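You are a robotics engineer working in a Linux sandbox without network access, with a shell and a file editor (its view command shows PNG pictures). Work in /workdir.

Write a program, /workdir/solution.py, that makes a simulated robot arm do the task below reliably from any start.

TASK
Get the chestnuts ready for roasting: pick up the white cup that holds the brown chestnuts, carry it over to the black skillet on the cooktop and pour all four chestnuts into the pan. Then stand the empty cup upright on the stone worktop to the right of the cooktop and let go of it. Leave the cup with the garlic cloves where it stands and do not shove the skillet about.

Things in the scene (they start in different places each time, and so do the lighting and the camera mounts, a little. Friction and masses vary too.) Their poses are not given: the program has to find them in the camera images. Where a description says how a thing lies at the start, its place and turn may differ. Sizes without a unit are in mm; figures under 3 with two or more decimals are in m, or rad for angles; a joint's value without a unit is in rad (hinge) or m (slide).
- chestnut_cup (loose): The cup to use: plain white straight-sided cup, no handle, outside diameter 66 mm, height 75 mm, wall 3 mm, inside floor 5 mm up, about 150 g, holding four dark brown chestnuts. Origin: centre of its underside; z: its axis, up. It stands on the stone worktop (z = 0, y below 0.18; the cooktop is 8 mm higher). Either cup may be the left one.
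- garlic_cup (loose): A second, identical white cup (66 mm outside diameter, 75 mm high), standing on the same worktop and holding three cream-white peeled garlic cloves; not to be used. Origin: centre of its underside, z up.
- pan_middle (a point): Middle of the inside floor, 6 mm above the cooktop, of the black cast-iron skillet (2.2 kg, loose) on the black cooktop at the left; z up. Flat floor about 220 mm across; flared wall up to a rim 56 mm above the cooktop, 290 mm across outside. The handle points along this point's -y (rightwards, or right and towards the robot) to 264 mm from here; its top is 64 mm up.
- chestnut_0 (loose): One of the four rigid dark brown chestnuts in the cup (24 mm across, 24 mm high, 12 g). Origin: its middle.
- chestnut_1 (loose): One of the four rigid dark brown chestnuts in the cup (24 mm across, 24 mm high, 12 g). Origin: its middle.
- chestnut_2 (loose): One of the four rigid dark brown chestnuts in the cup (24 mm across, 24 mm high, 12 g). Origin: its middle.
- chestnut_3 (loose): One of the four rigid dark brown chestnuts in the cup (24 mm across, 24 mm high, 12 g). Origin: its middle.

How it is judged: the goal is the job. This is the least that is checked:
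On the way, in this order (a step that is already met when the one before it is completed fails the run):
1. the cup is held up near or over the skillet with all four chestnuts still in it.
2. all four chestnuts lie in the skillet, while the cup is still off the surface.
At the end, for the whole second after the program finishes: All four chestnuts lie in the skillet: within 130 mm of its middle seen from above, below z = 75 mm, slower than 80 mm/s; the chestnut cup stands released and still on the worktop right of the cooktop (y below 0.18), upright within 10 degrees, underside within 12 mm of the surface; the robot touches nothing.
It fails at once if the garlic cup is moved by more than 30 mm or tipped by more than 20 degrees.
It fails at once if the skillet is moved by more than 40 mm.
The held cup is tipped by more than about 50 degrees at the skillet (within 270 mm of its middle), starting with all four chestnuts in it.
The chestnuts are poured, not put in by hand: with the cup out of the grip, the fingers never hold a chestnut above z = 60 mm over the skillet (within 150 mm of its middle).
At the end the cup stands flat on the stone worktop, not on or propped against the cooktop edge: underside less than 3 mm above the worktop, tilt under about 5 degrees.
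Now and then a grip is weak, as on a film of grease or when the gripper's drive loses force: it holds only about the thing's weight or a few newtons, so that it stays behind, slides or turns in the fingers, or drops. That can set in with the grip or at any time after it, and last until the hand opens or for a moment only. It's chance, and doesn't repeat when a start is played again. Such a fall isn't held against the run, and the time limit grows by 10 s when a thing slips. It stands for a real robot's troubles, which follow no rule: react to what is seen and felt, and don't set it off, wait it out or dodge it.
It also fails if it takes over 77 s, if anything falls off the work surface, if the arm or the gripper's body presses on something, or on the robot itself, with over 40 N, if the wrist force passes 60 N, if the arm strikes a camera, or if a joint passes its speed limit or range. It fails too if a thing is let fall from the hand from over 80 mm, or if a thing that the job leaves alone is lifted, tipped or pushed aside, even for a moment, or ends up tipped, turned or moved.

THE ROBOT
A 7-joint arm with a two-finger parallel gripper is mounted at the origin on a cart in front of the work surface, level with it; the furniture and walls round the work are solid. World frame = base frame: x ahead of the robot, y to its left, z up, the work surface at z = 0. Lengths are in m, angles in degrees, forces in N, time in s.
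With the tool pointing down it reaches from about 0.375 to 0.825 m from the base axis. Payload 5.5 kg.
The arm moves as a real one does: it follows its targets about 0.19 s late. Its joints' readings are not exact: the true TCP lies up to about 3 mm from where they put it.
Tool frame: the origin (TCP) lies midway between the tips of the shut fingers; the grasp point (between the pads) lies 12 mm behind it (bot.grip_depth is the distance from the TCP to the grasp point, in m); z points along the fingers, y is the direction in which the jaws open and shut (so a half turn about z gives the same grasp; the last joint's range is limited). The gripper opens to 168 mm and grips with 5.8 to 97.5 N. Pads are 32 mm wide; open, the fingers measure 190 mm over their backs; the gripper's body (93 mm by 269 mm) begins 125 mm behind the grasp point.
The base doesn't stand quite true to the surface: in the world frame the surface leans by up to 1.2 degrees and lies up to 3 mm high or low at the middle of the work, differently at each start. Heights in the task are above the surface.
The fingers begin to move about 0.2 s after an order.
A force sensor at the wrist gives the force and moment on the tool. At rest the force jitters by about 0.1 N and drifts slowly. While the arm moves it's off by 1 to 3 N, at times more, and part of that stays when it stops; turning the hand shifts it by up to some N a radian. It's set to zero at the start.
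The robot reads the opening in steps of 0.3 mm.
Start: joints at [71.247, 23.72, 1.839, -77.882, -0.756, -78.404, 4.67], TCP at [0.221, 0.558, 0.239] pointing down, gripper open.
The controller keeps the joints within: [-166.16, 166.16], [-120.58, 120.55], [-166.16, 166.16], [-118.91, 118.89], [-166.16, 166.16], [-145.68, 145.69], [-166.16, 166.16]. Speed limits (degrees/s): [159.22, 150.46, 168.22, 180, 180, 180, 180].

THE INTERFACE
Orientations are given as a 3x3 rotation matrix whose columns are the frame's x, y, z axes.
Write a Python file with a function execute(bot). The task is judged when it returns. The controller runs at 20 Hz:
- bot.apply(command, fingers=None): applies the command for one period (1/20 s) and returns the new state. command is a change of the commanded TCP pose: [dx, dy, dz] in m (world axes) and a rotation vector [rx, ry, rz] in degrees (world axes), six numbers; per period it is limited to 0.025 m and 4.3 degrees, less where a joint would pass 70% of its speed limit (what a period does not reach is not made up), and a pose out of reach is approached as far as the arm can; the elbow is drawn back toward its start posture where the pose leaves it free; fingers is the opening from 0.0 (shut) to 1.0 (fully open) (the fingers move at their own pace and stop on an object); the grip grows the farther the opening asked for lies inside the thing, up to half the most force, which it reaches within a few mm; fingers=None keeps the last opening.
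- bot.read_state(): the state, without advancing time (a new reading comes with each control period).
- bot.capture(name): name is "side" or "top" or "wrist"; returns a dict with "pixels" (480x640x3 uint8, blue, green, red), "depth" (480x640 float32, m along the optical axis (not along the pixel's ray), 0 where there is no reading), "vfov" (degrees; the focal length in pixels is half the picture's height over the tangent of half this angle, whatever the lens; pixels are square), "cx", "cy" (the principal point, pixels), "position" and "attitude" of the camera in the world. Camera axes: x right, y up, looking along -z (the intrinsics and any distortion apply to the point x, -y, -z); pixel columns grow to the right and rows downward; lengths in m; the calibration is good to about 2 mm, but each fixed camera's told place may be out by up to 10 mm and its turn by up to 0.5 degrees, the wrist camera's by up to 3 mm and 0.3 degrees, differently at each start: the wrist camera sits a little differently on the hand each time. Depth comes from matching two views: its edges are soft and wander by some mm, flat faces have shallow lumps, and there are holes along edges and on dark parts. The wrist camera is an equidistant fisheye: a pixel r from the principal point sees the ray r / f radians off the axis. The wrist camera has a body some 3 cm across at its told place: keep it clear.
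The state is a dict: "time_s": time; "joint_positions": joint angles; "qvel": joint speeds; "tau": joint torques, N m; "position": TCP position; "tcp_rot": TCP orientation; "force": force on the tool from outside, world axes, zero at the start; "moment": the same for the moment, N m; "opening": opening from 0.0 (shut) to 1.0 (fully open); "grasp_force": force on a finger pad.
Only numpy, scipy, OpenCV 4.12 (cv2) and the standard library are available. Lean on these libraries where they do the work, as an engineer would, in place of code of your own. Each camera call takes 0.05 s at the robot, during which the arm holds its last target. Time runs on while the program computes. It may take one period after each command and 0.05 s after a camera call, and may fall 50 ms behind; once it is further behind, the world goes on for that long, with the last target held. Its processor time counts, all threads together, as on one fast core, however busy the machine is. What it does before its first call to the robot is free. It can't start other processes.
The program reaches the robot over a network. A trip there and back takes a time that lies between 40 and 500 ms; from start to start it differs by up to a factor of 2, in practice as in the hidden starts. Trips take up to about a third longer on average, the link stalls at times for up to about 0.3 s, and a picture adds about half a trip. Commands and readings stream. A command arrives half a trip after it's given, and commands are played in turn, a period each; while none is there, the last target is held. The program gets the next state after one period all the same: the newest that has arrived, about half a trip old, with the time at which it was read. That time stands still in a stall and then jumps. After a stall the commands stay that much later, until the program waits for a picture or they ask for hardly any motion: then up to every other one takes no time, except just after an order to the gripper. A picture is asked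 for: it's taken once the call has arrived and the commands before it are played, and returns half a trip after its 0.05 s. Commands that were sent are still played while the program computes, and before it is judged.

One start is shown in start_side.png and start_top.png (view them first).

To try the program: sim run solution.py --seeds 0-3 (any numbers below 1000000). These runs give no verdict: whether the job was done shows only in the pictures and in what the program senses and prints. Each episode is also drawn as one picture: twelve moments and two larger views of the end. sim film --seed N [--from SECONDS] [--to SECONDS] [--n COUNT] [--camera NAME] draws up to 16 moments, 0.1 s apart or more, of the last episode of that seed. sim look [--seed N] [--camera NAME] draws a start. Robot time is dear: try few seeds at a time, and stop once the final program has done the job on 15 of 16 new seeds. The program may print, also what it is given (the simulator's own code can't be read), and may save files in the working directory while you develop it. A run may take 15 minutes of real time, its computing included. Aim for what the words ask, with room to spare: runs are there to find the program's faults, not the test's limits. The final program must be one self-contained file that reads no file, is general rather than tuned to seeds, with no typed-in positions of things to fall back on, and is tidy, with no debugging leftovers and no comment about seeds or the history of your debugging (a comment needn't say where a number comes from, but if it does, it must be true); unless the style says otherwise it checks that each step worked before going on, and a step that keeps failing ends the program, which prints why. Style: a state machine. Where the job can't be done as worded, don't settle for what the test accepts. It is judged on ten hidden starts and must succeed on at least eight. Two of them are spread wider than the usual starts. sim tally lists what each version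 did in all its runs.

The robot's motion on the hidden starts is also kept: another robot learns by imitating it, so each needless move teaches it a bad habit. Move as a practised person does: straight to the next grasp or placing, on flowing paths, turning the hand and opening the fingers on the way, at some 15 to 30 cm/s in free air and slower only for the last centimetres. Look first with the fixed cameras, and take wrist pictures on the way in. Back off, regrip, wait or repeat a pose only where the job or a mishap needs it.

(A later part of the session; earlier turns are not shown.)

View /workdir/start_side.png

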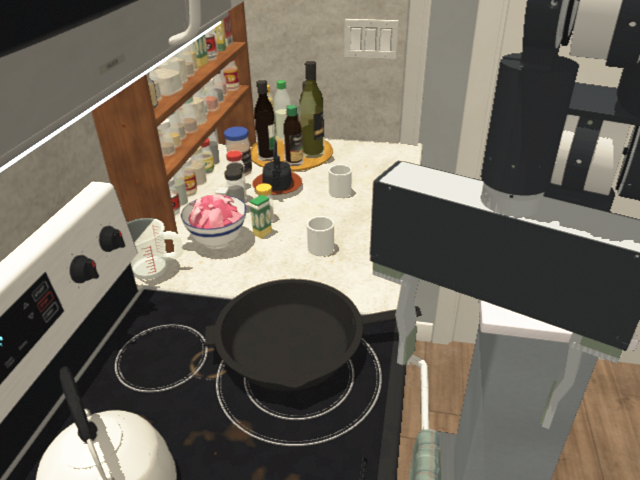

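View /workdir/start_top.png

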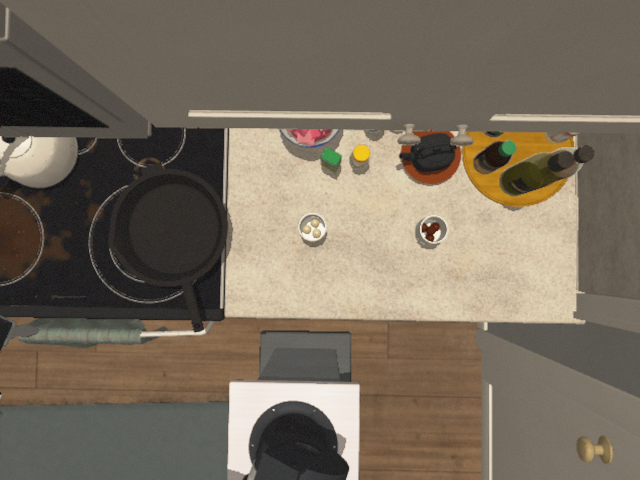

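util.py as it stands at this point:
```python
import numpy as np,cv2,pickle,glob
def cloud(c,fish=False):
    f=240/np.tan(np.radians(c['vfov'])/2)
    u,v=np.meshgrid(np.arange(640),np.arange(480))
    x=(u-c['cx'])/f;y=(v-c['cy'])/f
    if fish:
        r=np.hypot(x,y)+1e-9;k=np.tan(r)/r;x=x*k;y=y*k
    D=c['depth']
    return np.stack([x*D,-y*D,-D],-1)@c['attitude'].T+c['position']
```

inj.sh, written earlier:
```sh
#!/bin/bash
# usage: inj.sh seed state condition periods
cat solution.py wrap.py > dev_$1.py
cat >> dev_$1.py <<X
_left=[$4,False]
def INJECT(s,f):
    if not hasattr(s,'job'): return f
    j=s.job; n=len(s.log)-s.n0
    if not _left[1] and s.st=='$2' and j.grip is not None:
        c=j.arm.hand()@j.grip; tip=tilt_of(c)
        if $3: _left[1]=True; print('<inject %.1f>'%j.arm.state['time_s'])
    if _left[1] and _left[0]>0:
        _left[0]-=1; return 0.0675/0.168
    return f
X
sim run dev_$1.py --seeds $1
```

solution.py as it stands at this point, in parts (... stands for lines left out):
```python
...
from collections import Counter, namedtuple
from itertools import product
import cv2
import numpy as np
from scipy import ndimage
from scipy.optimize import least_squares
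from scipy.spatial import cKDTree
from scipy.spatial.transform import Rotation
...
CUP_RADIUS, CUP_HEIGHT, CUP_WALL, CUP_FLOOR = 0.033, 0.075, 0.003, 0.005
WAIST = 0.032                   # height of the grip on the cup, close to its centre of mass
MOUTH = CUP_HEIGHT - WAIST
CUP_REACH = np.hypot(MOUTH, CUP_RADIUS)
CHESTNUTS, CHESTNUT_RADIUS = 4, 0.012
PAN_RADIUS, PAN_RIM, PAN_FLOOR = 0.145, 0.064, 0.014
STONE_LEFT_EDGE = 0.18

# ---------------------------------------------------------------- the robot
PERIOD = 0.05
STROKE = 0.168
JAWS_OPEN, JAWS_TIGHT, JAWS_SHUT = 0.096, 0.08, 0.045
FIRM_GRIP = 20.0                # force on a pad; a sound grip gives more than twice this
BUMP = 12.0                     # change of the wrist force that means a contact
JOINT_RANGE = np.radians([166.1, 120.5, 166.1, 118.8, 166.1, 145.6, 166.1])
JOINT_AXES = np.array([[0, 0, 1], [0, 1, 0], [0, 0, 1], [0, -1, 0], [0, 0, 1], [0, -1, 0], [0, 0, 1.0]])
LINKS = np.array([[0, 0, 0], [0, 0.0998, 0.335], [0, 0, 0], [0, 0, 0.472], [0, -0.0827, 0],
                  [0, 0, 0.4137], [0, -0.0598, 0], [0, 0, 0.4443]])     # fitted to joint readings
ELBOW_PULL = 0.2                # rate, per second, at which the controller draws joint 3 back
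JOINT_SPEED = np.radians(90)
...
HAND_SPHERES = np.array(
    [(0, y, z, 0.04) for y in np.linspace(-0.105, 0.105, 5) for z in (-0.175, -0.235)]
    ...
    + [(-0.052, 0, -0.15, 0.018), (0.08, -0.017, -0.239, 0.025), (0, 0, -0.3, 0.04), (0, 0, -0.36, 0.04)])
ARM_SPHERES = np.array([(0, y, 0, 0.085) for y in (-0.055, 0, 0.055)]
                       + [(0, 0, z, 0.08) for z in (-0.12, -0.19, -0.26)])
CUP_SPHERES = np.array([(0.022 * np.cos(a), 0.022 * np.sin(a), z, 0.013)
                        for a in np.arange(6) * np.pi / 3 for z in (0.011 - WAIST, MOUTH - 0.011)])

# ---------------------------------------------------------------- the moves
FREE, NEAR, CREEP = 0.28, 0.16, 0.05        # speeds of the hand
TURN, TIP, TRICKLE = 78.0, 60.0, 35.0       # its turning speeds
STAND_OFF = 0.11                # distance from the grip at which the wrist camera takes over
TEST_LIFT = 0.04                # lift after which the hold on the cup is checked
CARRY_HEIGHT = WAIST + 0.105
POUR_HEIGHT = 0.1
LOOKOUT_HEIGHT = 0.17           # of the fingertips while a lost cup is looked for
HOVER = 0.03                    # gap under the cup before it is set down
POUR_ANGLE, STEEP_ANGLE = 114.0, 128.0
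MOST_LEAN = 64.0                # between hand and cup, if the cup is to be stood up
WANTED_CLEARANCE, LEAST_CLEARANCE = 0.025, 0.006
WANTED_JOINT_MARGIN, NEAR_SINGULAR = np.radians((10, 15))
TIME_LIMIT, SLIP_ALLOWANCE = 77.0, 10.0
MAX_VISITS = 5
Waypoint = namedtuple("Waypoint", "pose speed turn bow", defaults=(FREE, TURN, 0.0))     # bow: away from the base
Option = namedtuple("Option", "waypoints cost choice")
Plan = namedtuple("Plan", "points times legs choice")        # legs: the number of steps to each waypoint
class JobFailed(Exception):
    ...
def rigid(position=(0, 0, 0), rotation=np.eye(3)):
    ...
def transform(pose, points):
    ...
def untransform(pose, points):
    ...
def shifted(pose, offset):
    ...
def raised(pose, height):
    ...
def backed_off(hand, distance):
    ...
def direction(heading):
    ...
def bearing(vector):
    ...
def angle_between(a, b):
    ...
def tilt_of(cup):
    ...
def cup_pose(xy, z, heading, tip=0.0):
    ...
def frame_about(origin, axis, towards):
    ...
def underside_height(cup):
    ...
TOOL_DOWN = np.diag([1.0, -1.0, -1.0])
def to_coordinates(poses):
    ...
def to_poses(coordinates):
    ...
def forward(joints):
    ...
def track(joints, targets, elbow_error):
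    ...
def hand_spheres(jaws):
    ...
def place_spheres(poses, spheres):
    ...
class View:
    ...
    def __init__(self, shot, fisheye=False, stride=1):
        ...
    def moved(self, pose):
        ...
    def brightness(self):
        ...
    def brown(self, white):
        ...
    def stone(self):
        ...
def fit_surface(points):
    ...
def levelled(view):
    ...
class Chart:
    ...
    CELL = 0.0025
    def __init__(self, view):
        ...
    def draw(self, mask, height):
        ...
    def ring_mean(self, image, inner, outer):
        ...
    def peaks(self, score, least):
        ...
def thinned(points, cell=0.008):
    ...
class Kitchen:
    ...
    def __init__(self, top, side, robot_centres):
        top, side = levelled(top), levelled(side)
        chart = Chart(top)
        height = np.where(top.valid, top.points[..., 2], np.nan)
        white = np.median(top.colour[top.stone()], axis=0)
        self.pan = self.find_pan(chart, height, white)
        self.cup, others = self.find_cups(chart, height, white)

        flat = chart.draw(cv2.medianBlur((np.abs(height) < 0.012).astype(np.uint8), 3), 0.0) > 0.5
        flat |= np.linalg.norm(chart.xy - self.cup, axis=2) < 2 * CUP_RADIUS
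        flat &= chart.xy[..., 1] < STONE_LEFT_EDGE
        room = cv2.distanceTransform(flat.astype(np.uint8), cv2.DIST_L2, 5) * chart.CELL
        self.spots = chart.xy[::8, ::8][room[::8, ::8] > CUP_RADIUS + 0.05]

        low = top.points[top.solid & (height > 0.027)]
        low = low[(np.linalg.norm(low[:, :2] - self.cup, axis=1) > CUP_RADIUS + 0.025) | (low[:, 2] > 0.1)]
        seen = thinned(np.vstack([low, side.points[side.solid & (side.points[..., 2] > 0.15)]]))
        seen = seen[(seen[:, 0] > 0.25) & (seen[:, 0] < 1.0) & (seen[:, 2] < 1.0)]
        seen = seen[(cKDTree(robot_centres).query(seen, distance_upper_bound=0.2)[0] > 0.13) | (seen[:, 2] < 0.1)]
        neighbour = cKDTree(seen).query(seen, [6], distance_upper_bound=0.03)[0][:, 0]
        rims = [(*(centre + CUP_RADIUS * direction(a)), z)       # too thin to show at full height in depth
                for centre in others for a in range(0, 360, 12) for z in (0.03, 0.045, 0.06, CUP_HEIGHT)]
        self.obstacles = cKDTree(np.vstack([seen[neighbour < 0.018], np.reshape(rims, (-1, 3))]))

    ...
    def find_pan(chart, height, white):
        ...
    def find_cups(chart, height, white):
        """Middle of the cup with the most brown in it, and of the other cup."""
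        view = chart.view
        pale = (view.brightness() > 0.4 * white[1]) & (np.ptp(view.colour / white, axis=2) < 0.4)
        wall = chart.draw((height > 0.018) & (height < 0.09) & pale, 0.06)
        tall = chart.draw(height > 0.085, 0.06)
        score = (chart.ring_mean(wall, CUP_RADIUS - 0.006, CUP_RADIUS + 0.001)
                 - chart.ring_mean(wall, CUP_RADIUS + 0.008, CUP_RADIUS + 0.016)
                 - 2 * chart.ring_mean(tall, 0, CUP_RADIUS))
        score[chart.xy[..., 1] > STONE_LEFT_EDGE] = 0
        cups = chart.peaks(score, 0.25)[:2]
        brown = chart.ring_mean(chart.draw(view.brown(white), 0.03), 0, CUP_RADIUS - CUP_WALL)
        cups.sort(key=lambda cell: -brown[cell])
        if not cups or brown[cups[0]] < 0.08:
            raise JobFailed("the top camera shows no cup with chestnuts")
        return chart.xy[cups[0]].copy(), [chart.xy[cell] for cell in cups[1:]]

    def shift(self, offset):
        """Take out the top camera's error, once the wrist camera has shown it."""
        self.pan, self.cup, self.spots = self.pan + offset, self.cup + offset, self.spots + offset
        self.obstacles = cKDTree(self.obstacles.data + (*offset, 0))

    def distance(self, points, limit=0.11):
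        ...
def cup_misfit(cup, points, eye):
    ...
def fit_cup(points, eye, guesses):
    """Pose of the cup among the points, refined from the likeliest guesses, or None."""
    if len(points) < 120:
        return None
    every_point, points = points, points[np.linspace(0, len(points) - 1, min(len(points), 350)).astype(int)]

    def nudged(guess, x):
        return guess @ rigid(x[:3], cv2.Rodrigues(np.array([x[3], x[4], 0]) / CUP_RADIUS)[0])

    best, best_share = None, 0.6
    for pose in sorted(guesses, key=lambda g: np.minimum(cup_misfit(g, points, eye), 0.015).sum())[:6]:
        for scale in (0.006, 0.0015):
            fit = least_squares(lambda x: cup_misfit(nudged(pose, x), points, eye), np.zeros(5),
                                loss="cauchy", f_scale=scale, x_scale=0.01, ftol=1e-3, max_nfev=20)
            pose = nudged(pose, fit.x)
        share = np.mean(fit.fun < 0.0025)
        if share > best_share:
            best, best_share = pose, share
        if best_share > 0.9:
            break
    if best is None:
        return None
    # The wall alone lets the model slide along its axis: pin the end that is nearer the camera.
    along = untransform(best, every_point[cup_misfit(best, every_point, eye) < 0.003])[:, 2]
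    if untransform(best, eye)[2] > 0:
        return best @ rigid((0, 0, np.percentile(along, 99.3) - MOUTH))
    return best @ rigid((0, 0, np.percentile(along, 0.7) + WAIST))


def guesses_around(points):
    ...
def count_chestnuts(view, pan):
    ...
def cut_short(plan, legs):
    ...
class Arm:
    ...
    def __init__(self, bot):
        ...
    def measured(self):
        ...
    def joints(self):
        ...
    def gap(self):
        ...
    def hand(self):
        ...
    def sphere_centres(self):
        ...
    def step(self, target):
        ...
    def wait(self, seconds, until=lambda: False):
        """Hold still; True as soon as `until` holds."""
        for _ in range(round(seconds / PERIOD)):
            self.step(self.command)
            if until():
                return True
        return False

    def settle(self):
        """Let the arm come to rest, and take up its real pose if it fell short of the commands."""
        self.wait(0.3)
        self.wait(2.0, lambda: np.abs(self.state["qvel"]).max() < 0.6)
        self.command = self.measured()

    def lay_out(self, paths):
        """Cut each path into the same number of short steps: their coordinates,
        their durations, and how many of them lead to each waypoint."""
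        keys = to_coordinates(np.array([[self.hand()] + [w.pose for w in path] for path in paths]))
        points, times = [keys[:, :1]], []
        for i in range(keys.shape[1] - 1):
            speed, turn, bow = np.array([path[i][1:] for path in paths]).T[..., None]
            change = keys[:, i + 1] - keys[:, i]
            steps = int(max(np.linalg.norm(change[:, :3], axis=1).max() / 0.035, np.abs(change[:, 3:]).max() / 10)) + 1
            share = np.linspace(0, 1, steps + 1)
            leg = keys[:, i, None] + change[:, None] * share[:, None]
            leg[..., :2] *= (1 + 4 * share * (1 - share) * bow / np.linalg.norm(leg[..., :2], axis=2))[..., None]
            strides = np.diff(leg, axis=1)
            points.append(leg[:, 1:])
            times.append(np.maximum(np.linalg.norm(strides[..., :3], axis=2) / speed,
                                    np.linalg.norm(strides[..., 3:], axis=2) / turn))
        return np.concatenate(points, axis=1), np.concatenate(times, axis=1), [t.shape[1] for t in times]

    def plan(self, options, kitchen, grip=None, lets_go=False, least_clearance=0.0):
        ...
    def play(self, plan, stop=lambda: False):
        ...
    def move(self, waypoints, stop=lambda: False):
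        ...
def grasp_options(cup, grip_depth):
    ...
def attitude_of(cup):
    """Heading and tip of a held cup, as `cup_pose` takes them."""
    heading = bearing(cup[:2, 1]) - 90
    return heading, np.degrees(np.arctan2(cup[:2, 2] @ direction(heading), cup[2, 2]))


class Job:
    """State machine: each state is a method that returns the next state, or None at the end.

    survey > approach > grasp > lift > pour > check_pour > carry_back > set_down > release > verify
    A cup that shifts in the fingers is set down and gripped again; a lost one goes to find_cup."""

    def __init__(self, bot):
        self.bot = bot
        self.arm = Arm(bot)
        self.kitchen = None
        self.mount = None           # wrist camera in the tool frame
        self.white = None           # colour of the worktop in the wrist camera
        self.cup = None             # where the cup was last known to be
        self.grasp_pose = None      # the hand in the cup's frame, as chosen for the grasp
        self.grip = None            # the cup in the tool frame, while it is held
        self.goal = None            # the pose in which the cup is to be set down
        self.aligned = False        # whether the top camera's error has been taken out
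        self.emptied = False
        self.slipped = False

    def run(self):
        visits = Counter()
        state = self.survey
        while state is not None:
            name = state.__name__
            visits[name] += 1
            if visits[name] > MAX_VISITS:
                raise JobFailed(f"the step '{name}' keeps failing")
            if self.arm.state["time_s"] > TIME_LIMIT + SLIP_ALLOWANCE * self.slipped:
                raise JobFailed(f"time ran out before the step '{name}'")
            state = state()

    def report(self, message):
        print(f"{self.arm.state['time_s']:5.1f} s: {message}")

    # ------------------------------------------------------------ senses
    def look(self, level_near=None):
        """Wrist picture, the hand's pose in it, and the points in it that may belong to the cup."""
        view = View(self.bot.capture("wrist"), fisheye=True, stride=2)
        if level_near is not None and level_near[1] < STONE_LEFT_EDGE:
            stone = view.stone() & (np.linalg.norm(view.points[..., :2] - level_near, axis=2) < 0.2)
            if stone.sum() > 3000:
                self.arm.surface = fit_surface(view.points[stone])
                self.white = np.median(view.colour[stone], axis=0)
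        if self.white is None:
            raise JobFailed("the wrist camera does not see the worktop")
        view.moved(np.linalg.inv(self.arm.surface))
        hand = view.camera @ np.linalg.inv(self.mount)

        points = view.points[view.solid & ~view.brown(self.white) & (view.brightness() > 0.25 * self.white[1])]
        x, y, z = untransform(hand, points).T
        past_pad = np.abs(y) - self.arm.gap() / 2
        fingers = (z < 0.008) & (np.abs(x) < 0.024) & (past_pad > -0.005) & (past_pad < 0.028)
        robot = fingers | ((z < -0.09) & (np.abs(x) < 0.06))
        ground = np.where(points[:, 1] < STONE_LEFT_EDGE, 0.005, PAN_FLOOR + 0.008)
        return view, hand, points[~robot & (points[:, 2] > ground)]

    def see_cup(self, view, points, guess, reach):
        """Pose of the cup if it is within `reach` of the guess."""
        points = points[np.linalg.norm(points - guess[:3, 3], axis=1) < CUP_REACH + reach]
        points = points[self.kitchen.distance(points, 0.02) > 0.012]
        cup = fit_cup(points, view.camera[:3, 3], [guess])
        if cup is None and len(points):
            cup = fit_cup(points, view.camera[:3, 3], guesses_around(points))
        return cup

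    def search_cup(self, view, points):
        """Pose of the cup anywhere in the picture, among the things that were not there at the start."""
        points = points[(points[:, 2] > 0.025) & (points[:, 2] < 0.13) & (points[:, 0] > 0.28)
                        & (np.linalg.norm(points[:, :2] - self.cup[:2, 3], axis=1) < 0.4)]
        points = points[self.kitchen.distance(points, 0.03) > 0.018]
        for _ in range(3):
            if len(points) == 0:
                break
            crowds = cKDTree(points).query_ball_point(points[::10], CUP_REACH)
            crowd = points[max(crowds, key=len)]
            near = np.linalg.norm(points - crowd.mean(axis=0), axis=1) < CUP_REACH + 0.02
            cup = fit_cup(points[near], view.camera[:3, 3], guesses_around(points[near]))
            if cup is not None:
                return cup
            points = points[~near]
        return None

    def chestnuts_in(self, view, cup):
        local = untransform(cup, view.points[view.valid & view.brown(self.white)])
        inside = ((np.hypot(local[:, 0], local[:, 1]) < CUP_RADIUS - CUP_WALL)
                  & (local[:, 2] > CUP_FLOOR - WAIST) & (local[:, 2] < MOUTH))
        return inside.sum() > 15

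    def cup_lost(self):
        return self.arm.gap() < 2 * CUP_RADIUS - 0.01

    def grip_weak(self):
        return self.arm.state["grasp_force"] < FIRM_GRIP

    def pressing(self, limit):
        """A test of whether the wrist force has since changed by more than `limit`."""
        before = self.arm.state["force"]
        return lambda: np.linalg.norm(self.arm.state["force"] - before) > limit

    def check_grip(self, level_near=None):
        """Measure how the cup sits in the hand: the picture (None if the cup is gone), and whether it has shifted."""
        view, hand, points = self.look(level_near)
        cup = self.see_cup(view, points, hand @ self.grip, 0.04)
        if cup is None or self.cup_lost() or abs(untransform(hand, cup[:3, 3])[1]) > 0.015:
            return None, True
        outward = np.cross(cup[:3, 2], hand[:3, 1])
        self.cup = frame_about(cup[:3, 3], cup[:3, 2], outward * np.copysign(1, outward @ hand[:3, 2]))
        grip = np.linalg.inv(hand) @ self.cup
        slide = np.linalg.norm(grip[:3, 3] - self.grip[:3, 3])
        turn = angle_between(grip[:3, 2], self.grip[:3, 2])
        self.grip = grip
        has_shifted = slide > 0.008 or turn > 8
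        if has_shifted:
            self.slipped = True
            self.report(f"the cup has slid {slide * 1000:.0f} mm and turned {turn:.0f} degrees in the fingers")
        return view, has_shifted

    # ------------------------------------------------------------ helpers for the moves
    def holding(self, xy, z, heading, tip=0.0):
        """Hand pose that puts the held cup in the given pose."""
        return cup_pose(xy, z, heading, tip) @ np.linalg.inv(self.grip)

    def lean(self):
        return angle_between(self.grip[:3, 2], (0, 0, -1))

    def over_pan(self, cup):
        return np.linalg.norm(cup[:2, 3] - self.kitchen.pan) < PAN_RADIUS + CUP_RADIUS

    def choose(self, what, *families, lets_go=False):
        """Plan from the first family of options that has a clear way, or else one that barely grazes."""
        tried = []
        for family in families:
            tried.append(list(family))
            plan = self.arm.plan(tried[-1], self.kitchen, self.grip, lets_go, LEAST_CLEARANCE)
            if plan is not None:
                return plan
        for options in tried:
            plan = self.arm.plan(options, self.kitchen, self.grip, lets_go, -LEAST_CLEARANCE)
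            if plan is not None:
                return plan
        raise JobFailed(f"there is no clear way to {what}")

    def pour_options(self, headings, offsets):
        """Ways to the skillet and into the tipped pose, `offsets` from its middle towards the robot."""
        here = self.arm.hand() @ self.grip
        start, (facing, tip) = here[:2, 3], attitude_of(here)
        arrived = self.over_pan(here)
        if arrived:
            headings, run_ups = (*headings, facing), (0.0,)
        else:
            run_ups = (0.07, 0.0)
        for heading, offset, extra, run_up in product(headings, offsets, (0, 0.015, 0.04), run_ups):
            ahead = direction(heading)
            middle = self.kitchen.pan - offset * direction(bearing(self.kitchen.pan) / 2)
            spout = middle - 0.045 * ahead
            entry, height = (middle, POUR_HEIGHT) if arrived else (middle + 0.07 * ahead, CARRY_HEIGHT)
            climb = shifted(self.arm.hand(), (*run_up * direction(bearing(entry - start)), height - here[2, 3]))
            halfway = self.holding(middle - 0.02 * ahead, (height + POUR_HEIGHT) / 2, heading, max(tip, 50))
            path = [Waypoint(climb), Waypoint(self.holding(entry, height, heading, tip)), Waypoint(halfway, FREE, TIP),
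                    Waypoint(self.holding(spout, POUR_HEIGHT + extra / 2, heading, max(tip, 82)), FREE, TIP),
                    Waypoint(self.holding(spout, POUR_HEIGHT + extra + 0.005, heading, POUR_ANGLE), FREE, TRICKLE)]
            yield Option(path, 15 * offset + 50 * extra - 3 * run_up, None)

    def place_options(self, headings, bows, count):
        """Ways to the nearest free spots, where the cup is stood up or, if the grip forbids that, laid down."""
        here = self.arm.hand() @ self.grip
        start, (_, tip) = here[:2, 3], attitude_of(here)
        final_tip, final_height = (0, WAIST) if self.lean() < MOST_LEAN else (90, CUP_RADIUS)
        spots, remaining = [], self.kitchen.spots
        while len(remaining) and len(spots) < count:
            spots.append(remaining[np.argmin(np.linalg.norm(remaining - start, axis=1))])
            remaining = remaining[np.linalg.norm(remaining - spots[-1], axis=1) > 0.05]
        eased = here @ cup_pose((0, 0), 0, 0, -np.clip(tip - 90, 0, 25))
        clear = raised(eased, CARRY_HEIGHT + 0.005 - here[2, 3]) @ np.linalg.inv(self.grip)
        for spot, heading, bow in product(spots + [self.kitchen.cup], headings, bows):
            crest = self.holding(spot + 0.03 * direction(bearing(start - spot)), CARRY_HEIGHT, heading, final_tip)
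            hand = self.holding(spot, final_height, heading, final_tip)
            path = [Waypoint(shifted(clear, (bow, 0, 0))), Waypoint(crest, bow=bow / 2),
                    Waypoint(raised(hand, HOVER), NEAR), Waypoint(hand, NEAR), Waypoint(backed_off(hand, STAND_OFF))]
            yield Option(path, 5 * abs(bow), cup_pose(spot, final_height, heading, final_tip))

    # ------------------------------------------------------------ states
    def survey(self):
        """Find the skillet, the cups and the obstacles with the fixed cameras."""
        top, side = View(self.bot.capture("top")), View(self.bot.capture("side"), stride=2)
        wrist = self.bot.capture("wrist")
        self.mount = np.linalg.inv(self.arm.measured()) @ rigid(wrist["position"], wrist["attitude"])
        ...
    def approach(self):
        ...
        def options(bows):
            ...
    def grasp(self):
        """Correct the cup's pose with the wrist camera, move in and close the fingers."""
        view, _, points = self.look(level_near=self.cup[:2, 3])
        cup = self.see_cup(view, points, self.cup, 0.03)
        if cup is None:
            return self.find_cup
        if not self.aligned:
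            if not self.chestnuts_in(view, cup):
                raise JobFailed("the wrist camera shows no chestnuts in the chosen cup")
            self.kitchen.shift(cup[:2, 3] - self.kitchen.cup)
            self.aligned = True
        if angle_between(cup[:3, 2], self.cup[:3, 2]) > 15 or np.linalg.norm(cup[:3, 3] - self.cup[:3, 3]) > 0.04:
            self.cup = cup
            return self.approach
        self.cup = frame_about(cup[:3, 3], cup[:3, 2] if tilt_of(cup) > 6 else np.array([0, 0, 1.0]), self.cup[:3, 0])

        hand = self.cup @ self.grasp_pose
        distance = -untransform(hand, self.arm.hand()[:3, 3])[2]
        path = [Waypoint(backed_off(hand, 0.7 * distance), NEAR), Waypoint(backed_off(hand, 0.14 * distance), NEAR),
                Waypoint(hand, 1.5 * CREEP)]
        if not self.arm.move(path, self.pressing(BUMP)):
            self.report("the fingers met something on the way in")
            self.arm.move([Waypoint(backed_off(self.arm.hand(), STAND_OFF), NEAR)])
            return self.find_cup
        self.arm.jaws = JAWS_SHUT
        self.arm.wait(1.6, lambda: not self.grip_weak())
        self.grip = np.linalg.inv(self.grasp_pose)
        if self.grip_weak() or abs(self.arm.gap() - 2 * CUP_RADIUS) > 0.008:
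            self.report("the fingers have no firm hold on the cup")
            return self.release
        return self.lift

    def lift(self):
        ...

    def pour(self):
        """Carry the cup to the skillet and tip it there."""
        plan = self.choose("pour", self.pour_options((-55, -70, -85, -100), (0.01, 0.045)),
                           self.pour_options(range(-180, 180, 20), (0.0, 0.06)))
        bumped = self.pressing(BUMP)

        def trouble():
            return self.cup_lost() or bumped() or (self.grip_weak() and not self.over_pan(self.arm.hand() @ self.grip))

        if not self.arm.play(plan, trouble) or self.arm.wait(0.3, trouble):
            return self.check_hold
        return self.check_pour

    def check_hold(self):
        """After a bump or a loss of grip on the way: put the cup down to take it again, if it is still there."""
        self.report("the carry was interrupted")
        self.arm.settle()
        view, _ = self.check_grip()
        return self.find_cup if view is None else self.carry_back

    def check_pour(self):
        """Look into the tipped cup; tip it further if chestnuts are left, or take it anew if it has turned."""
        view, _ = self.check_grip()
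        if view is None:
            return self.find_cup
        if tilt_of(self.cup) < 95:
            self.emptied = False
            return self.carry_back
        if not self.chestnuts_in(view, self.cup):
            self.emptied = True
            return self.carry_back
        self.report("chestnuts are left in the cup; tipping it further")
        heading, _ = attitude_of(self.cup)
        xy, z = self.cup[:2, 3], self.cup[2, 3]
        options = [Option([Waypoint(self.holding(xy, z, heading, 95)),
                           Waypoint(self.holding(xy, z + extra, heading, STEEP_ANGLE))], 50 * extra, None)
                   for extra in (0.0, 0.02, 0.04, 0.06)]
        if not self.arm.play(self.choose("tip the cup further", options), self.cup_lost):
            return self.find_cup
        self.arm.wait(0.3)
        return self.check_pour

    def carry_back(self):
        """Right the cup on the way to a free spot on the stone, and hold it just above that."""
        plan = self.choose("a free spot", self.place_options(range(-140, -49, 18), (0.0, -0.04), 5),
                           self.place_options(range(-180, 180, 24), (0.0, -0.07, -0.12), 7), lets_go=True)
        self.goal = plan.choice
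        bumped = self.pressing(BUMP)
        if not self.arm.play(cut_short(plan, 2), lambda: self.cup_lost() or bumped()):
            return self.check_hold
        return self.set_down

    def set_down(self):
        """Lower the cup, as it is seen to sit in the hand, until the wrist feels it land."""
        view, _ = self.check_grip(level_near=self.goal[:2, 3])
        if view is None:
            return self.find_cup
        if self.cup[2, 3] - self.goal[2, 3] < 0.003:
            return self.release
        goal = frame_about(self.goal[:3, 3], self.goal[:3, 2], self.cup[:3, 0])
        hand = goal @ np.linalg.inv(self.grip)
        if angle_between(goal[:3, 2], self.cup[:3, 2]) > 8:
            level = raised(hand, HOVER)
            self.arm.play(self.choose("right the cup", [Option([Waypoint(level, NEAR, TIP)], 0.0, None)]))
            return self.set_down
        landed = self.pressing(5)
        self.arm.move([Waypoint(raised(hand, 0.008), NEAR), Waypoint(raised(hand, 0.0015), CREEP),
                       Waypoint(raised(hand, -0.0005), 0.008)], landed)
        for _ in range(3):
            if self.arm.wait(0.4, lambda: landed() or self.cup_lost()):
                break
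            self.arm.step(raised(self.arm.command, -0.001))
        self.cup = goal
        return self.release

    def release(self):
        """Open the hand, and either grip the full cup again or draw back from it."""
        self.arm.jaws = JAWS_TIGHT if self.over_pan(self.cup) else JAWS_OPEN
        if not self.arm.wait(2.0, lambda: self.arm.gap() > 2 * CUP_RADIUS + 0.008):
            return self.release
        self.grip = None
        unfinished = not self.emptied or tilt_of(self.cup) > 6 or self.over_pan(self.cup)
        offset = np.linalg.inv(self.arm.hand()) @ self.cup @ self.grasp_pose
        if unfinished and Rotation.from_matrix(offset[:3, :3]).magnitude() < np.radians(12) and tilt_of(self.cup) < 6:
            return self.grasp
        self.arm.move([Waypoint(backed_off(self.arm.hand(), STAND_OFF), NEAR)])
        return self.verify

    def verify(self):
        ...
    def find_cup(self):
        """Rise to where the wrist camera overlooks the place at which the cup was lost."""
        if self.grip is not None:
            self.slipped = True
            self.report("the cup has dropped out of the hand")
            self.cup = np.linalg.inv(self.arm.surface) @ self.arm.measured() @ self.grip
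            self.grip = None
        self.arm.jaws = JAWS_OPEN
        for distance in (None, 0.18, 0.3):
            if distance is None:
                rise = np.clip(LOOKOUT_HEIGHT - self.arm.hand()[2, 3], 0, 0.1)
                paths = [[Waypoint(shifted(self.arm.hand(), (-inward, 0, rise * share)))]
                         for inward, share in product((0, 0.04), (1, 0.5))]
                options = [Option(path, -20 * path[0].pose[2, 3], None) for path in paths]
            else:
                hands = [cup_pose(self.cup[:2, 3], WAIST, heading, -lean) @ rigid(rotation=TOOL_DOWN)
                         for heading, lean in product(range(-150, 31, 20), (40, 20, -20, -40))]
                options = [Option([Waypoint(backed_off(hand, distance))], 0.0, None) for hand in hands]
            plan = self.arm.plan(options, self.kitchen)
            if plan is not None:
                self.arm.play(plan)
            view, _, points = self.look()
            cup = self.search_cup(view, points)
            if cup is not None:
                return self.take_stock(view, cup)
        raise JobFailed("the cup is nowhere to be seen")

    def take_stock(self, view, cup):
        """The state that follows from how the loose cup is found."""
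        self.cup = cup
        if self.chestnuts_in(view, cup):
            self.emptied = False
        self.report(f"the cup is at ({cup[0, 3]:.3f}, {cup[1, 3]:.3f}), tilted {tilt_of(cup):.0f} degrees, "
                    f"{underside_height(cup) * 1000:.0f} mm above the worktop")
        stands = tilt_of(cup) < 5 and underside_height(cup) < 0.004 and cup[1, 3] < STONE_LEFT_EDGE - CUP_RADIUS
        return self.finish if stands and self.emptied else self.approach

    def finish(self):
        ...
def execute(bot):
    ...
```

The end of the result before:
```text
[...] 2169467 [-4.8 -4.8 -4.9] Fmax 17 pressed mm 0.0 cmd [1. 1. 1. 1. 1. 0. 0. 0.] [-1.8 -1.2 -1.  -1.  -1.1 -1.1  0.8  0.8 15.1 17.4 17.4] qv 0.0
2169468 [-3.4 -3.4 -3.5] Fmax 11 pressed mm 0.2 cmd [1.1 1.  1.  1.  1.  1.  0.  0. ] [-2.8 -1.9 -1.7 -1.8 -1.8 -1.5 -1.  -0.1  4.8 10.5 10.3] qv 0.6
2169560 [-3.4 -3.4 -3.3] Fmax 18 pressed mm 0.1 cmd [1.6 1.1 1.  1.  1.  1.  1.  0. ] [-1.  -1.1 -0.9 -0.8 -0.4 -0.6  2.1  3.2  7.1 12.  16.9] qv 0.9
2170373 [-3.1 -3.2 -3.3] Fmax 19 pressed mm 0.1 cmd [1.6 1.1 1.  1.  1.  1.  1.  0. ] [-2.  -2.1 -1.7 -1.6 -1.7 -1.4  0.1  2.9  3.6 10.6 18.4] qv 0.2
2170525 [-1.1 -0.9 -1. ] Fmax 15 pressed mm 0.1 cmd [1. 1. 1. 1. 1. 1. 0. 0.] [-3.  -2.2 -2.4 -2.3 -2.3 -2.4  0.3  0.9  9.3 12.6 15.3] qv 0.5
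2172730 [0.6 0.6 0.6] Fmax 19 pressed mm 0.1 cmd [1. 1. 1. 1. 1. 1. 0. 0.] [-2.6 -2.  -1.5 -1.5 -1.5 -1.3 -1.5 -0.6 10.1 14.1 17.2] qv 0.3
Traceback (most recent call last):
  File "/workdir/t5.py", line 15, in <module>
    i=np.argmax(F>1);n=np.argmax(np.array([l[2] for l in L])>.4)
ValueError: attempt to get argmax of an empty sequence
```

```bash
cd /workdir; python3 - <<'E'
s=open('solution.py').read()
def rep(a,b):
    global s
    assert s.count(a)==1,(s.count(a),a)
    s=s.replace(a,b)
def between(a,b,new):
    global s
    i=s.index(a);j=s.index(b,i);s=s[:i]+new+s[j:]
between("    def settle(self):","    def lay_out",'''    def settle(self):
        """Let the arm come to rest, and take up its real pose if it fell short of the commands."""
        self.wait(0.3)
        self.wait(1.0, lambda: np.abs(self.state["qvel"]).max() < 2)
        if self.strayed(0.004):
            self.command = self.measured()

    def strayed(self, tolerance):
        """Whether the fingertips or the wrist are further than this from where they were sent."""
        ends = np.array([(0, 0, 0), -LINKS[7]])
        return np.abs(transform(self.measured(), ends) - transform(self.command, ends)).max() > tolerance

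    def bumped(self):
        return np.linalg.norm(self.state["force"]) > BUMP

''')
rep("BUMP = 12.0                     # change of the wrist force that means a contact","BUMP = 13.0                     # wrist force that means a contact")
between("    def pressing(self","    def check_grip",'''    def mishap(self):
        """Whether the pads have lost touch with the cup or the hand has bumped into something."""
        return self.cup_lost() or self.arm.state["grasp_force"] < 0.2 or self.arm.bumped()

''')
rep("self.pressing(BUMP)):\n            self.report(\"the fingers met","self.arm.bumped):\n            self.report(\"the fingers met")
between("        bumped = self.pressing(BUMP)\n\n        def trouble","        if not self.arm.play(plan, trouble)",'''
        def trouble():
            return self.mishap() or (self.grip_weak() and not self.over_pan(self.arm.hand() @ self.grip))

''')
rep('''        bumped = self.pressing(BUMP)
        if not self.arm.play(cut_short(plan, 2), lambda: self.cup_lost() or bumped()):''','''        if not self.arm.play(cut_short(plan, 2), self.mishap):''')
rep('''        self.arm.settle()
        view, _ = self.check_grip()
        return self.find_cup if view is None else self.carry_back
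''','''        self.cup = np.linalg.inv(self.arm.surface) @ self.arm.measured() @ self.grip
        if self.arm.bumped() or self.over_pan(self.cup):
            self.arm.step(raised(self.arm.command, 0.008))
            self.arm.move([Waypoint(raised(self.arm.hand(), 0.015))])
        self.arm.settle()
        if self.cup_lost() or self.check_grip()[0] is None:
            return self.find_cup
        return self.carry_back
''')
rep('''            self.cup = np.linalg.inv(self.arm.surface) @ self.arm.measured() @ self.grip
            self.grip = None
''','''            self.grip = None
''')
rep('''        cup = self.see_cup(view, points, hand @ self.grip, 0.04)
''','''        self.cup = hand @ self.grip
        cup = self.see_cup(view, points, self.cup, 0.04)
''')
rep('''"tip the cup further", options), self.cup_lost):
            return self.find_cup''','''"tip the cup further", options), self.mishap):
            return self.check_hold''')
between("        landed = self.pressing(5)","        self.cup = goal\n",'''        if not self.arm.move([Waypoint(raised(hand, 0.008), NEAR), Waypoint(raised(hand, 0.0012), CREEP)],
                             self.arm.bumped):
            self.arm.step(raised(self.arm.command, 0.002))
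        else:
            hanging = self.arm.state["force"][2]
            for _ in range(45):
                self.arm.step(raised(self.arm.command, -TOUCH * PERIOD))
                if self.arm.state["force"][2] > hanging + 2.5 or self.mishap():
                    break
''')
rep("FREE, NEAR, CREEP = 0.28, 0.16, 0.05        # speeds of the hand\nTURN, TIP, TRICKLE = 78.0, 60.0, 35.0       #","FREE, NEAR, CREEP, TOUCH = 0.28, 0.16, 0.05, 0.002      # speeds of the hand\nTURN, TIP, TRICKLE = 78.0, 60.0, 35.0                   #")
rep("POUR_HEIGHT = 0.1\n","POUR_HEIGHT = 0.108\n")
rep("(0, 0.015, 0.04)","(0, 0.012, 0.03)")
rep("POUR_HEIGHT + extra + 0.005,","POUR_HEIGHT + extra,")
rep('''            if not self.chestnuts_in(view, cup):
                raise JobFailed("the wrist camera shows no chestnuts in the chosen cup")
''','')
rep("return inside.sum() > 15","return inside.sum() > 25")
rep("> 0.25 * self.white[1]","> 0.18 * self.white[1]")
rep('''        view = View(self.bot.capture("wrist"), fisheye=True, stride=2)
''','''        view = View(self.bot.capture("wrist"), fisheye=True, stride=2)
        self.arm.state = self.bot.read_state()
        if self.arm.strayed(0.025):
            self.arm.settle()
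''')
between("    def search_cup(","    def chestnuts_in",'''    def newcomers(self, points, margin):
        """Clusters of the points that lie at a cup's height where the top camera saw nothing at the start."""
        points = points[(points[:, 2] > 0.028) & (points[:, 2] < 0.13) & (points[:, 0] > 0.29)
                        & (np.linalg.norm(points[:, :2] - self.cup[:2, 3], axis=1) < 0.35)
                        & (points[:, 0] < self.kitchen.seen_up_to)]
        points = points[self.kitchen.distance(points, 2 * margin) > margin]
        for _ in range(3):
            if len(points) < 40:
                return
            crowd = points[max(cKDTree(points).query_ball_point(points[::10], CUP_REACH), key=len)]
            near = np.linalg.norm(points - crowd.mean(axis=0), axis=1) < CUP_REACH + 0.02
            yield points[near]
            points = points[~near]

    def search_cup(self, view, points):
        """Pose of the cup anywhere in a wrist picture, or None."""
        for cluster in self.newcomers(points, 0.018):
            cup = fit_cup(cluster, view.camera[:3, 3], guesses_around(cluster))
            if cup is not None and abs(underside_height(cup)) < 0.05:
                return cup
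        return None

    def spot_cup(self):
        """Rough place of the cup according to the fixed cameras, or None."""
        robot = cKDTree(self.arm.sphere_centres())
        found = []
        for name in ("side", "top"):
            view = levelled(View(self.bot.capture(name)))
            white = np.median(view.brightness()[view.stone()])
            points = view.points[view.solid & (view.brightness() > 0.4 * white) & (view.points[..., 2] < 0.1)]
            points = points[points[:, 2] > 0.028]
            found += self.newcomers(points[robot.query(points, distance_upper_bound=0.1)[0] > 0.04], 0.03)
        return np.median(max(found, key=len), axis=0)[:2] if found else None

''')
rep("        self.spots = chart.xy","        self.seen_up_to = chart.xy[flat][:, 0].max() - CUP_RADIUS       # the wall cabinets hide the rest\n        self.spots = chart.xy")
between("        for distance in (None, 0.18, 0.3):","    def take_stock",'''        rise = np.clip(LOOKOUT_HEIGHT - self.arm.hand()[2, 3], 0, 0.1)
        options = [Option([Waypoint(shifted(self.arm.hand(), (-inward, 0, rise * share)))], -2 * share, None)
                   for inward, share in product((0, 0.04), (1, 0.5))]
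        for distance in (0.18, 0.26, None):
            plan = self.arm.plan(options, self.kitchen)
            if plan is not None:
                self.arm.play(plan)
            view, _, points = self.look()
            cup = self.search_cup(view, points)
            if cup is not None:
                return self.take_stock(view, cup)
            if distance is not None:
                options = self.lookout_options(distance)
        raise JobFailed("the cup is nowhere to be seen")

''')
rep('''    # ------------------------------------------------------------ states''','''    def lookout_options(self, distance):
        """Poses at `distance` from which the wrist camera looks at the lost cup's likeliest place."""
        place = self.spot_cup()
        if place is not None:
            self.cup = cup_pose(place, WAIST, 0)
        hands = [cup_pose(self.cup[:2, 3], WAIST, heading, -lean) @ rigid(rotation=TOOL_DOWN)
                 for heading, lean in product(range(-150, 31, 20), (40, 20, -20, -40))]
        return [Option([Waypoint(backed_off(hand, distance), bow=bow)], 0.0, None)
                for hand, bow in product(hands, (0.0, -0.06))]

    # ------------------------------------------------------------ states''')
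rep("best, best_share = None, 0.6","best, best_share = None, 0.65")
open('solution.py','w').write(s)
E
cat > t6.py <<'E'
from util import *
import solution as S,sys
np.set_printoptions(precision=2,suppress=True,linewidth=150)
class B:
    grip_depth=.0115
    def __init__(s,f):s.first,s.log,s.shots=pickle.load(open(f,'rb'));s.i=0
    def read_state(s):return s.shots[s.i-1][2] if s.i>3 else s.first
    def capture(s,n):s.i+=1;return s.shots[s.i-1][1]
pk=S.Chart.peaks;out=[]
def peaks(self,score,least):
    r=pk(self,score,.1);out.append(str(np.array([score[c] for c in r[:4]])));return pk(self,score,least)
S.Chart.peaks=peaks;S.Arm.strayed=lambda s,t:False
for f in sorted(glob.glob('data/r_*'))[int(sys.argv[1]):]:
    out.clear();b=B(f);j=S.Job(b);j.survey()
    t=S.levelled(S.View(b.shots[0][1]));w=np.median(t.colour[t.stone()],axis=0);m=np.linalg.norm(t.points[...,:2]-j.kitchen.cup,axis=2)<.03
    out.append('br%.2f x%.2f'%(t.brown(w)[m].mean(),j.kitchen.seen_up_to))
    for k in range(3,len(b.shots)):
        if b.shots[k][0]!='wrist':continue
        b.i=k;view,hand,pts=j.look(j.cup[:2,3] if k==3 else None);held=j.arm.state['grasp_force']>20
        c=j.see_cup(view,pts,hand@S.rigid((0,0,-.0115),S.TOOL_DOWN@S.Rotation.from_euler('y',45,degrees=True).as_matrix()),.04) if held else j.see_cup(view,pts,j.cup,.03) if k==3 else j.search_cup(view,pts)
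        if c is None:out.append('None');continue
        if k==3:out.append('off%s'%((c[:2,3]-j.kitchen.cup)*100));j.kitchen.shift(c[:2,3]-j.kitchen.cup)
        j.cup=c;p=pts[np.linalg.norm(pts-c[:3,3],axis=1)<S.CUP_REACH+.03];p=p[j.kitchen.distance(p)>.012]
        e=S.cup_misfit(c,view.points.reshape(-1,3),view.camera[:3,3]).reshape(240,320)<.002
        l=S.untransform(c,view.points[view.valid&view.brown(j.white)]);n=((np.hypot(l[:,0],l[:,1])<.03)&(l[:,2]>-.027)&(l[:,2]<.043)).sum()
        out.append('(%.2f b%.2f n%d)'%((S.cup_misfit(c,p,view.camera[:3,3])<.0025).mean(),np.percentile(view.brightness()[e],10)/j.white[1],n))
    print(f[9:-4],*out)
E
python3 t6.py 0
```

```text
66263 [0.68 0.14 0.14 0.13] [0.83 0.8  0.26 0.26] br0.43 x0.74 off[ 0.97 -1.68] (0.99 b0.64 n97) (0.99 b0.66 n463) (1.00 b1.18 n0) (1.00 b0.66 n0) (1.00 b0.65 n0)
66474 [0.71 0.16 0.15 0.14] [0.79 0.7  0.27 0.25] br0.42 x0.76 off[-0.79 -0.65] (0.99 b0.61 n140) (0.99 b0.54 n570) (1.00 b1.12 n0) (1.00 b0.53 n0) (1.00 b0.59 n0)
69440 [0.64 0.14 0.13 0.11] [0.83 0.83 0.29 0.23] br0.42 x0.74 off[0.13 0.65] (1.00 b0.54 n139) (1.00 b0.54 n497) (1.00 b1.10 n0) (1.00 b0.50 n0) (1.00 b0.55 n0)
69467 [0.65 0.14 0.13 0.11] [0.66 0.61 0.23 0.19] br0.43 x0.75 off[-0.06 -0.51] (0.99 b0.42 n90) (0.99 b0.41 n393) (1.00 b0.92 n0) (1.00 b0.42 n0) (1.00 b0.42 n0)
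69468 [0.69 0.15 0.13 0.12] [0.82 0.69 0.18 0.16] br0.39 x0.73 off[ 0.57 -0.79] (0.99 b0.51 n119) (0.99 b0.52 n448) (1.00 b1.02 n0) (1.00 b0.51 n0) (1.00 b0.52 n0)
69560 [0.72 0.14 0.14 0.13] [0.84 0.63 0.37 0.18] br0.26 x0.75 off[-0.3  -0.01] (1.00 b0.53 n163) (0.99 b0.49 n547) (1.00 b1.09 n0) (1.00 b0.44 n0) (1.00 b0.47 n0)
70373 [0.7  0.15 0.12 0.11] [0.81 0.7  0.19 0.15] br0.42 x0.74 off[-0.47 -0.38] (0.99 b0.47 n89) (1.00 b0.45 n389) (1.00 b0.98 n0) (1.00 b0.44 n0) (1.00 b0.45 n0)
70525 [0.72 0.13 0.13 0.11] [0.92 0.75 0.24 0.17] br0.44 x0.76 off[0.15 0.15] (0.99 b0.51 n218) (1.00 b0.47 n578) (1.00 b0.93 n0) (1.00 b0.47 n0) (1.00 b0.52 n0)
71570 [0.69 0.13 0.13 0.12] [0.88 0.77 0.36 0.25] br0.41 x0.77
72730 [0.71 0.14 0.12 0.11] [0.72 0.52 0.29 0.27] br0.37 x0.75 off[ 0.14 -1.  ] (1.00 b0.72 n93) (0.99 b0.71 n428) (0.97 b1.01 n27) (0.96 b0.74 n89) (0.95 b0.68 n348) (1.00 b1.36 n0) (1.00 b0.71 n0) (1.00 b0.70 n0)
74568 [0.7  0.15 0.13 0.12] [0.87 0.68 0.29 0.28] br0.42 x0.75 off[ 1.18 -0.18] (0.99 b0.67 n98) (0.99 b0.66 n351) (0.95 b0.76 n128) (0.97 b0.78 n170) (0.97 b0.81 n645) (0.97 b0.81 n638) (0.97 b0.77 n614) (0.97 b0.81 n622) (0.97 b0.81 n617) (0.96 b0.77 n601) (0.97 b0.81 n630) (0.98 b0.81 n633) (0.97 b0.78 n589) (0.97 b0.81 n625) (0.97 b0.81 n623)
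75242 [0.72 0.14 0.13 0.12] [0.76 0.74 0.38 0.2 ] br0.39 x0.75 off[ 0.14 -1.23] (1.00 b0.53 n140) (1.00 b0.56 n547)
89965 [0.69 0.13 0.13 0.12] [0.88 0.77 0.36 0.25] br0.41 x0.77 off[-1.11 -0.76] (0.99 b0.58 n51) (0.96 b0.58 n262) (0.96 b0.59 n263) (0.97 b0.60 n258) (0.97 b0.60 n281) (1.00 b1.18 n0) (1.00 b0.57 n0) (1.00 b0.58 n0)
90930 [0.7  0.15 0.13 0.12] [0.87 0.68 0.29 0.28] br0.42 x0.75 off[ 1.19 -0.22] (0.99 b0.66 n101) (0.99 b0.66 n360) (1.00 b1.25 n41) (0.99 b1.25 n159) (0.98 b0.73 n194) (0.98 b0.77 n113) (0.97 b0.69 n226) (0.97 b0.64 n583) (1.00 b1.14 n0) (1.00 b0.65 n0) (1.00 b0.70 n0)
92443 [0.72 0.14 0.13 0.12] [0.76 0.74 0.38 0.2 ] br0.39 x0.75 off[ 0.13 -1.19] (1.00 b0.53 n155) (1.00 b0.56 n539) None None None (0.95 b0.98 n367) (1.00 b0.92 n0) (0.90 b0.54 n0) None
93620 [0.68 0.15 0.14 0.12] [0.91 0.84 0.3  0.28] br0.32 x0.75 off[-0.96 -0.81] (0.99 b0.66 n97) (0.97 b0.65 n388) (1.00 b1.21 n0) None None
```

```bash
cd /workdir; python3 - <<'E'
s=open('solution.py').read()
i=s.index("        cups = chart.peaks(score, 0.25)[:2]");j=s.index("    def shift(")
s=s[:i]+'''        rings = chart.peaks(score, 0.25)
        brown = chart.ring_mean(chart.draw(view.brown(white), 0.03), 0, CUP_RADIUS - CUP_WALL)
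        chosen = max(rings[:3], key=lambda cell: score[cell] ** 2 * min(brown[cell], 0.25), default=None)
        if chosen is None or brown[chosen] < 0.06:
            raise JobFailed("the top camera shows no cup with chestnuts")
        rings.remove(chosen)
        return chart.xy[chosen].copy(), [chart.xy[cell] for cell in rings[:1]]

'''+s[j:]
s=s.replace('"""Middle of the cup with the most brown in it, and of the other cup."""','"""Middle of the pale ring with brown in it, and a list with that of the other cup."""')
open('solution.py','w').write(s)
E
python3 t6.py 10 | cut -c1-120; ./inj.sh 13 carry_back "tip<70" 6 & ./inj.sh 11 pour "tip>45" 8 & wait;  ./inj.sh 14 carry_back "tip<25" 6; ./inj.sh 15 pour "tip>72" 6
```

```text
74568 [0.7  0.15 0.13 0.12] [0.87 0.68 0.29 0.28] br0.42 x0.75 off[ 1.18 -0.18] (0.99 b0.67 n98) (0.99 b0.66 n351) (0.95
75242 [0.72 0.14 0.13 0.12] [0.76 0.74 0.38 0.2 ] br0.39 x0.75 off[ 0.14 -1.23] (1.00 b0.53 n140) (1.00 b0.56 n547)
89965 [0.69 0.13 0.13 0.12] [0.88 0.77 0.36 0.25] br0.41 x0.77 off[-1.11 -0.76] (0.99 b0.58 n51) (0.96 b0.58 n262) (0.96
90930 [0.7  0.15 0.13 0.12] [0.87 0.68 0.29 0.28] br0.42 x0.75 off[ 1.19 -0.22] (0.99 b0.66 n101) (0.99 b0.66 n360) (1.0
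92443 [0.72 0.14 0.13 0.12] [0.76 0.74 0.38 0.2 ] br0.39 x0.75 off[ 0.13 -1.19] (1.00 b0.53 n155) (1.00 b0.56 n539) None
93620 [0.68 0.15 0.14 0.12] [0.91 0.84 0.3  0.28] br0.32 x0.75 off[-0.96 -0.81] (0.99 b0.66 n97) (0.97 b0.65 n388) (1.00
seed 11: ran (18.02 s, 0.24 s of it while the program computed)
  peaks (forces smoothed over 0.04 s; joint_speed as a share of its limit): {'wrist_N': 7.56, 'joint_speed': 0.48}
  printed:
    [approach 0.0] [grasp 3.6] [lift 5.6] [pour 6.3] <inject 8.3>
    [check_pour 10.4] [carry_back 10.6] [set_down 13.1] [release 14.8] [verify 16.2]  16.4 s: the cup is at (0.552, 0.077), tilted 1 degrees, -0 mm above the worktop
    [finish 16.4]  16.4 s: done: 4 chestnuts lie in the skillet and the empty cup stands on the worktop
    data/r_2197534.pkl
seed 11 drawn, picture: /workdir/pics/film_20_11.png
1 run
seed 13: ran (27.76 s, 0.9 s of it while the program computed)
  peaks (forces smoothed over 0.04 s; joint_speed as a share of its limit): {'wrist_N': 7.91, 'joint_speed': 0.5}
  printed:
    [approach 0.0] [grasp 4.2] [lift 6.1] [pour 6.8] [check_pour 11.4] [carry_back 11.6] <inject 12.6>
    [check_hold 13.0]  13.0 s: the carry was interrupted
    [find_cup 13.8]  13.8 s: the cup has dropped out of the hand
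     15.9 s: the cup is at (0.557, 0.287), tilted 1 degrees, 13 mm above the worktop
    [approach 15.9] [grasp 17.9] [lift 19.7] [carry_back 20.4] [set_down 22.4] [release 24.5] [verify 25.9]  26.1 s: the cup is at (0.550, 0.072), tilted 0 degrees, -0 mm above the worktop
    [finish 26.1]  26.1 s: done: 4 chestnuts lie in the skillet and the empty cup stands on the worktop
    data/r_2197911.pkl
seed 13 drawn, picture: /workdir/pics/film_21_13.png
1 run
seed 14: stopped at 18.98 s: the force at the wrist passed 60 N (18.98 s, 0.38 s of it while the program computed)
  peaks (forces smoothed over 0.04 s; joint_speed as a share of its limit): {'wrist_N': 69.5, 'joint_speed': 0.5}
  printed:
    [approach 0.0] [grasp 4.5] [lift 6.5] [pour 7.3] [check_pour 12.2] [carry_back 12.4] <inject 13.9>
    [check_hold 14.3]  14.3 s: the carry was interrupted
    [find_cup 14.9]  14.9 s: the cup has dropped out of the hand
     15.6 s: the cup is at (0.334, 0.071), tilted 89 degrees, 1 mm above the worktop
    [approach 15.6] [grasp 17.2] data/r_2199163.pkl
seed 14 drawn, picture: /workdir/pics/film_22_14.png
1 run
seed 15: ran (23.87 s, 0.53 s of it while the program computed)
  peaks (forces smoothed over 0.04 s; joint_speed as a share of its limit): {'wrist_N': 7.32, 'joint_speed': 0.5}
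  printed:
    [approach 0.0] [grasp 3.6] [lift 5.5] [pour 6.2] <inject 8.5>
    [check_hold 9.2]   9.2 s: the carry was interrupted
    [find_cup 10.1]  10.1 s: the cup has dropped out of the hand
     11.0 s: the cup is at (0.481, 0.310), tilted 90 degrees, 8 mm above the worktop
    [approach 11.0] [grasp 11.8] [lift 13.5] [pour 14.2] [check_pour 16.1] [carry_back 16.3] [set_down 18.9] [release 20.7] [verify 22.1]  22.3 s: the cup is at (0.526, 0.075), tilted 0 degrees, -1 mm above the worktop
    [finish 22.3]  22.3 s: done: 4 chestnuts lie in the skillet and the empty cup stands on the worktop
    data/r_2200839.pkl
seed 15 drawn, picture: /workdir/pics/film_23_15.png
1 run
```

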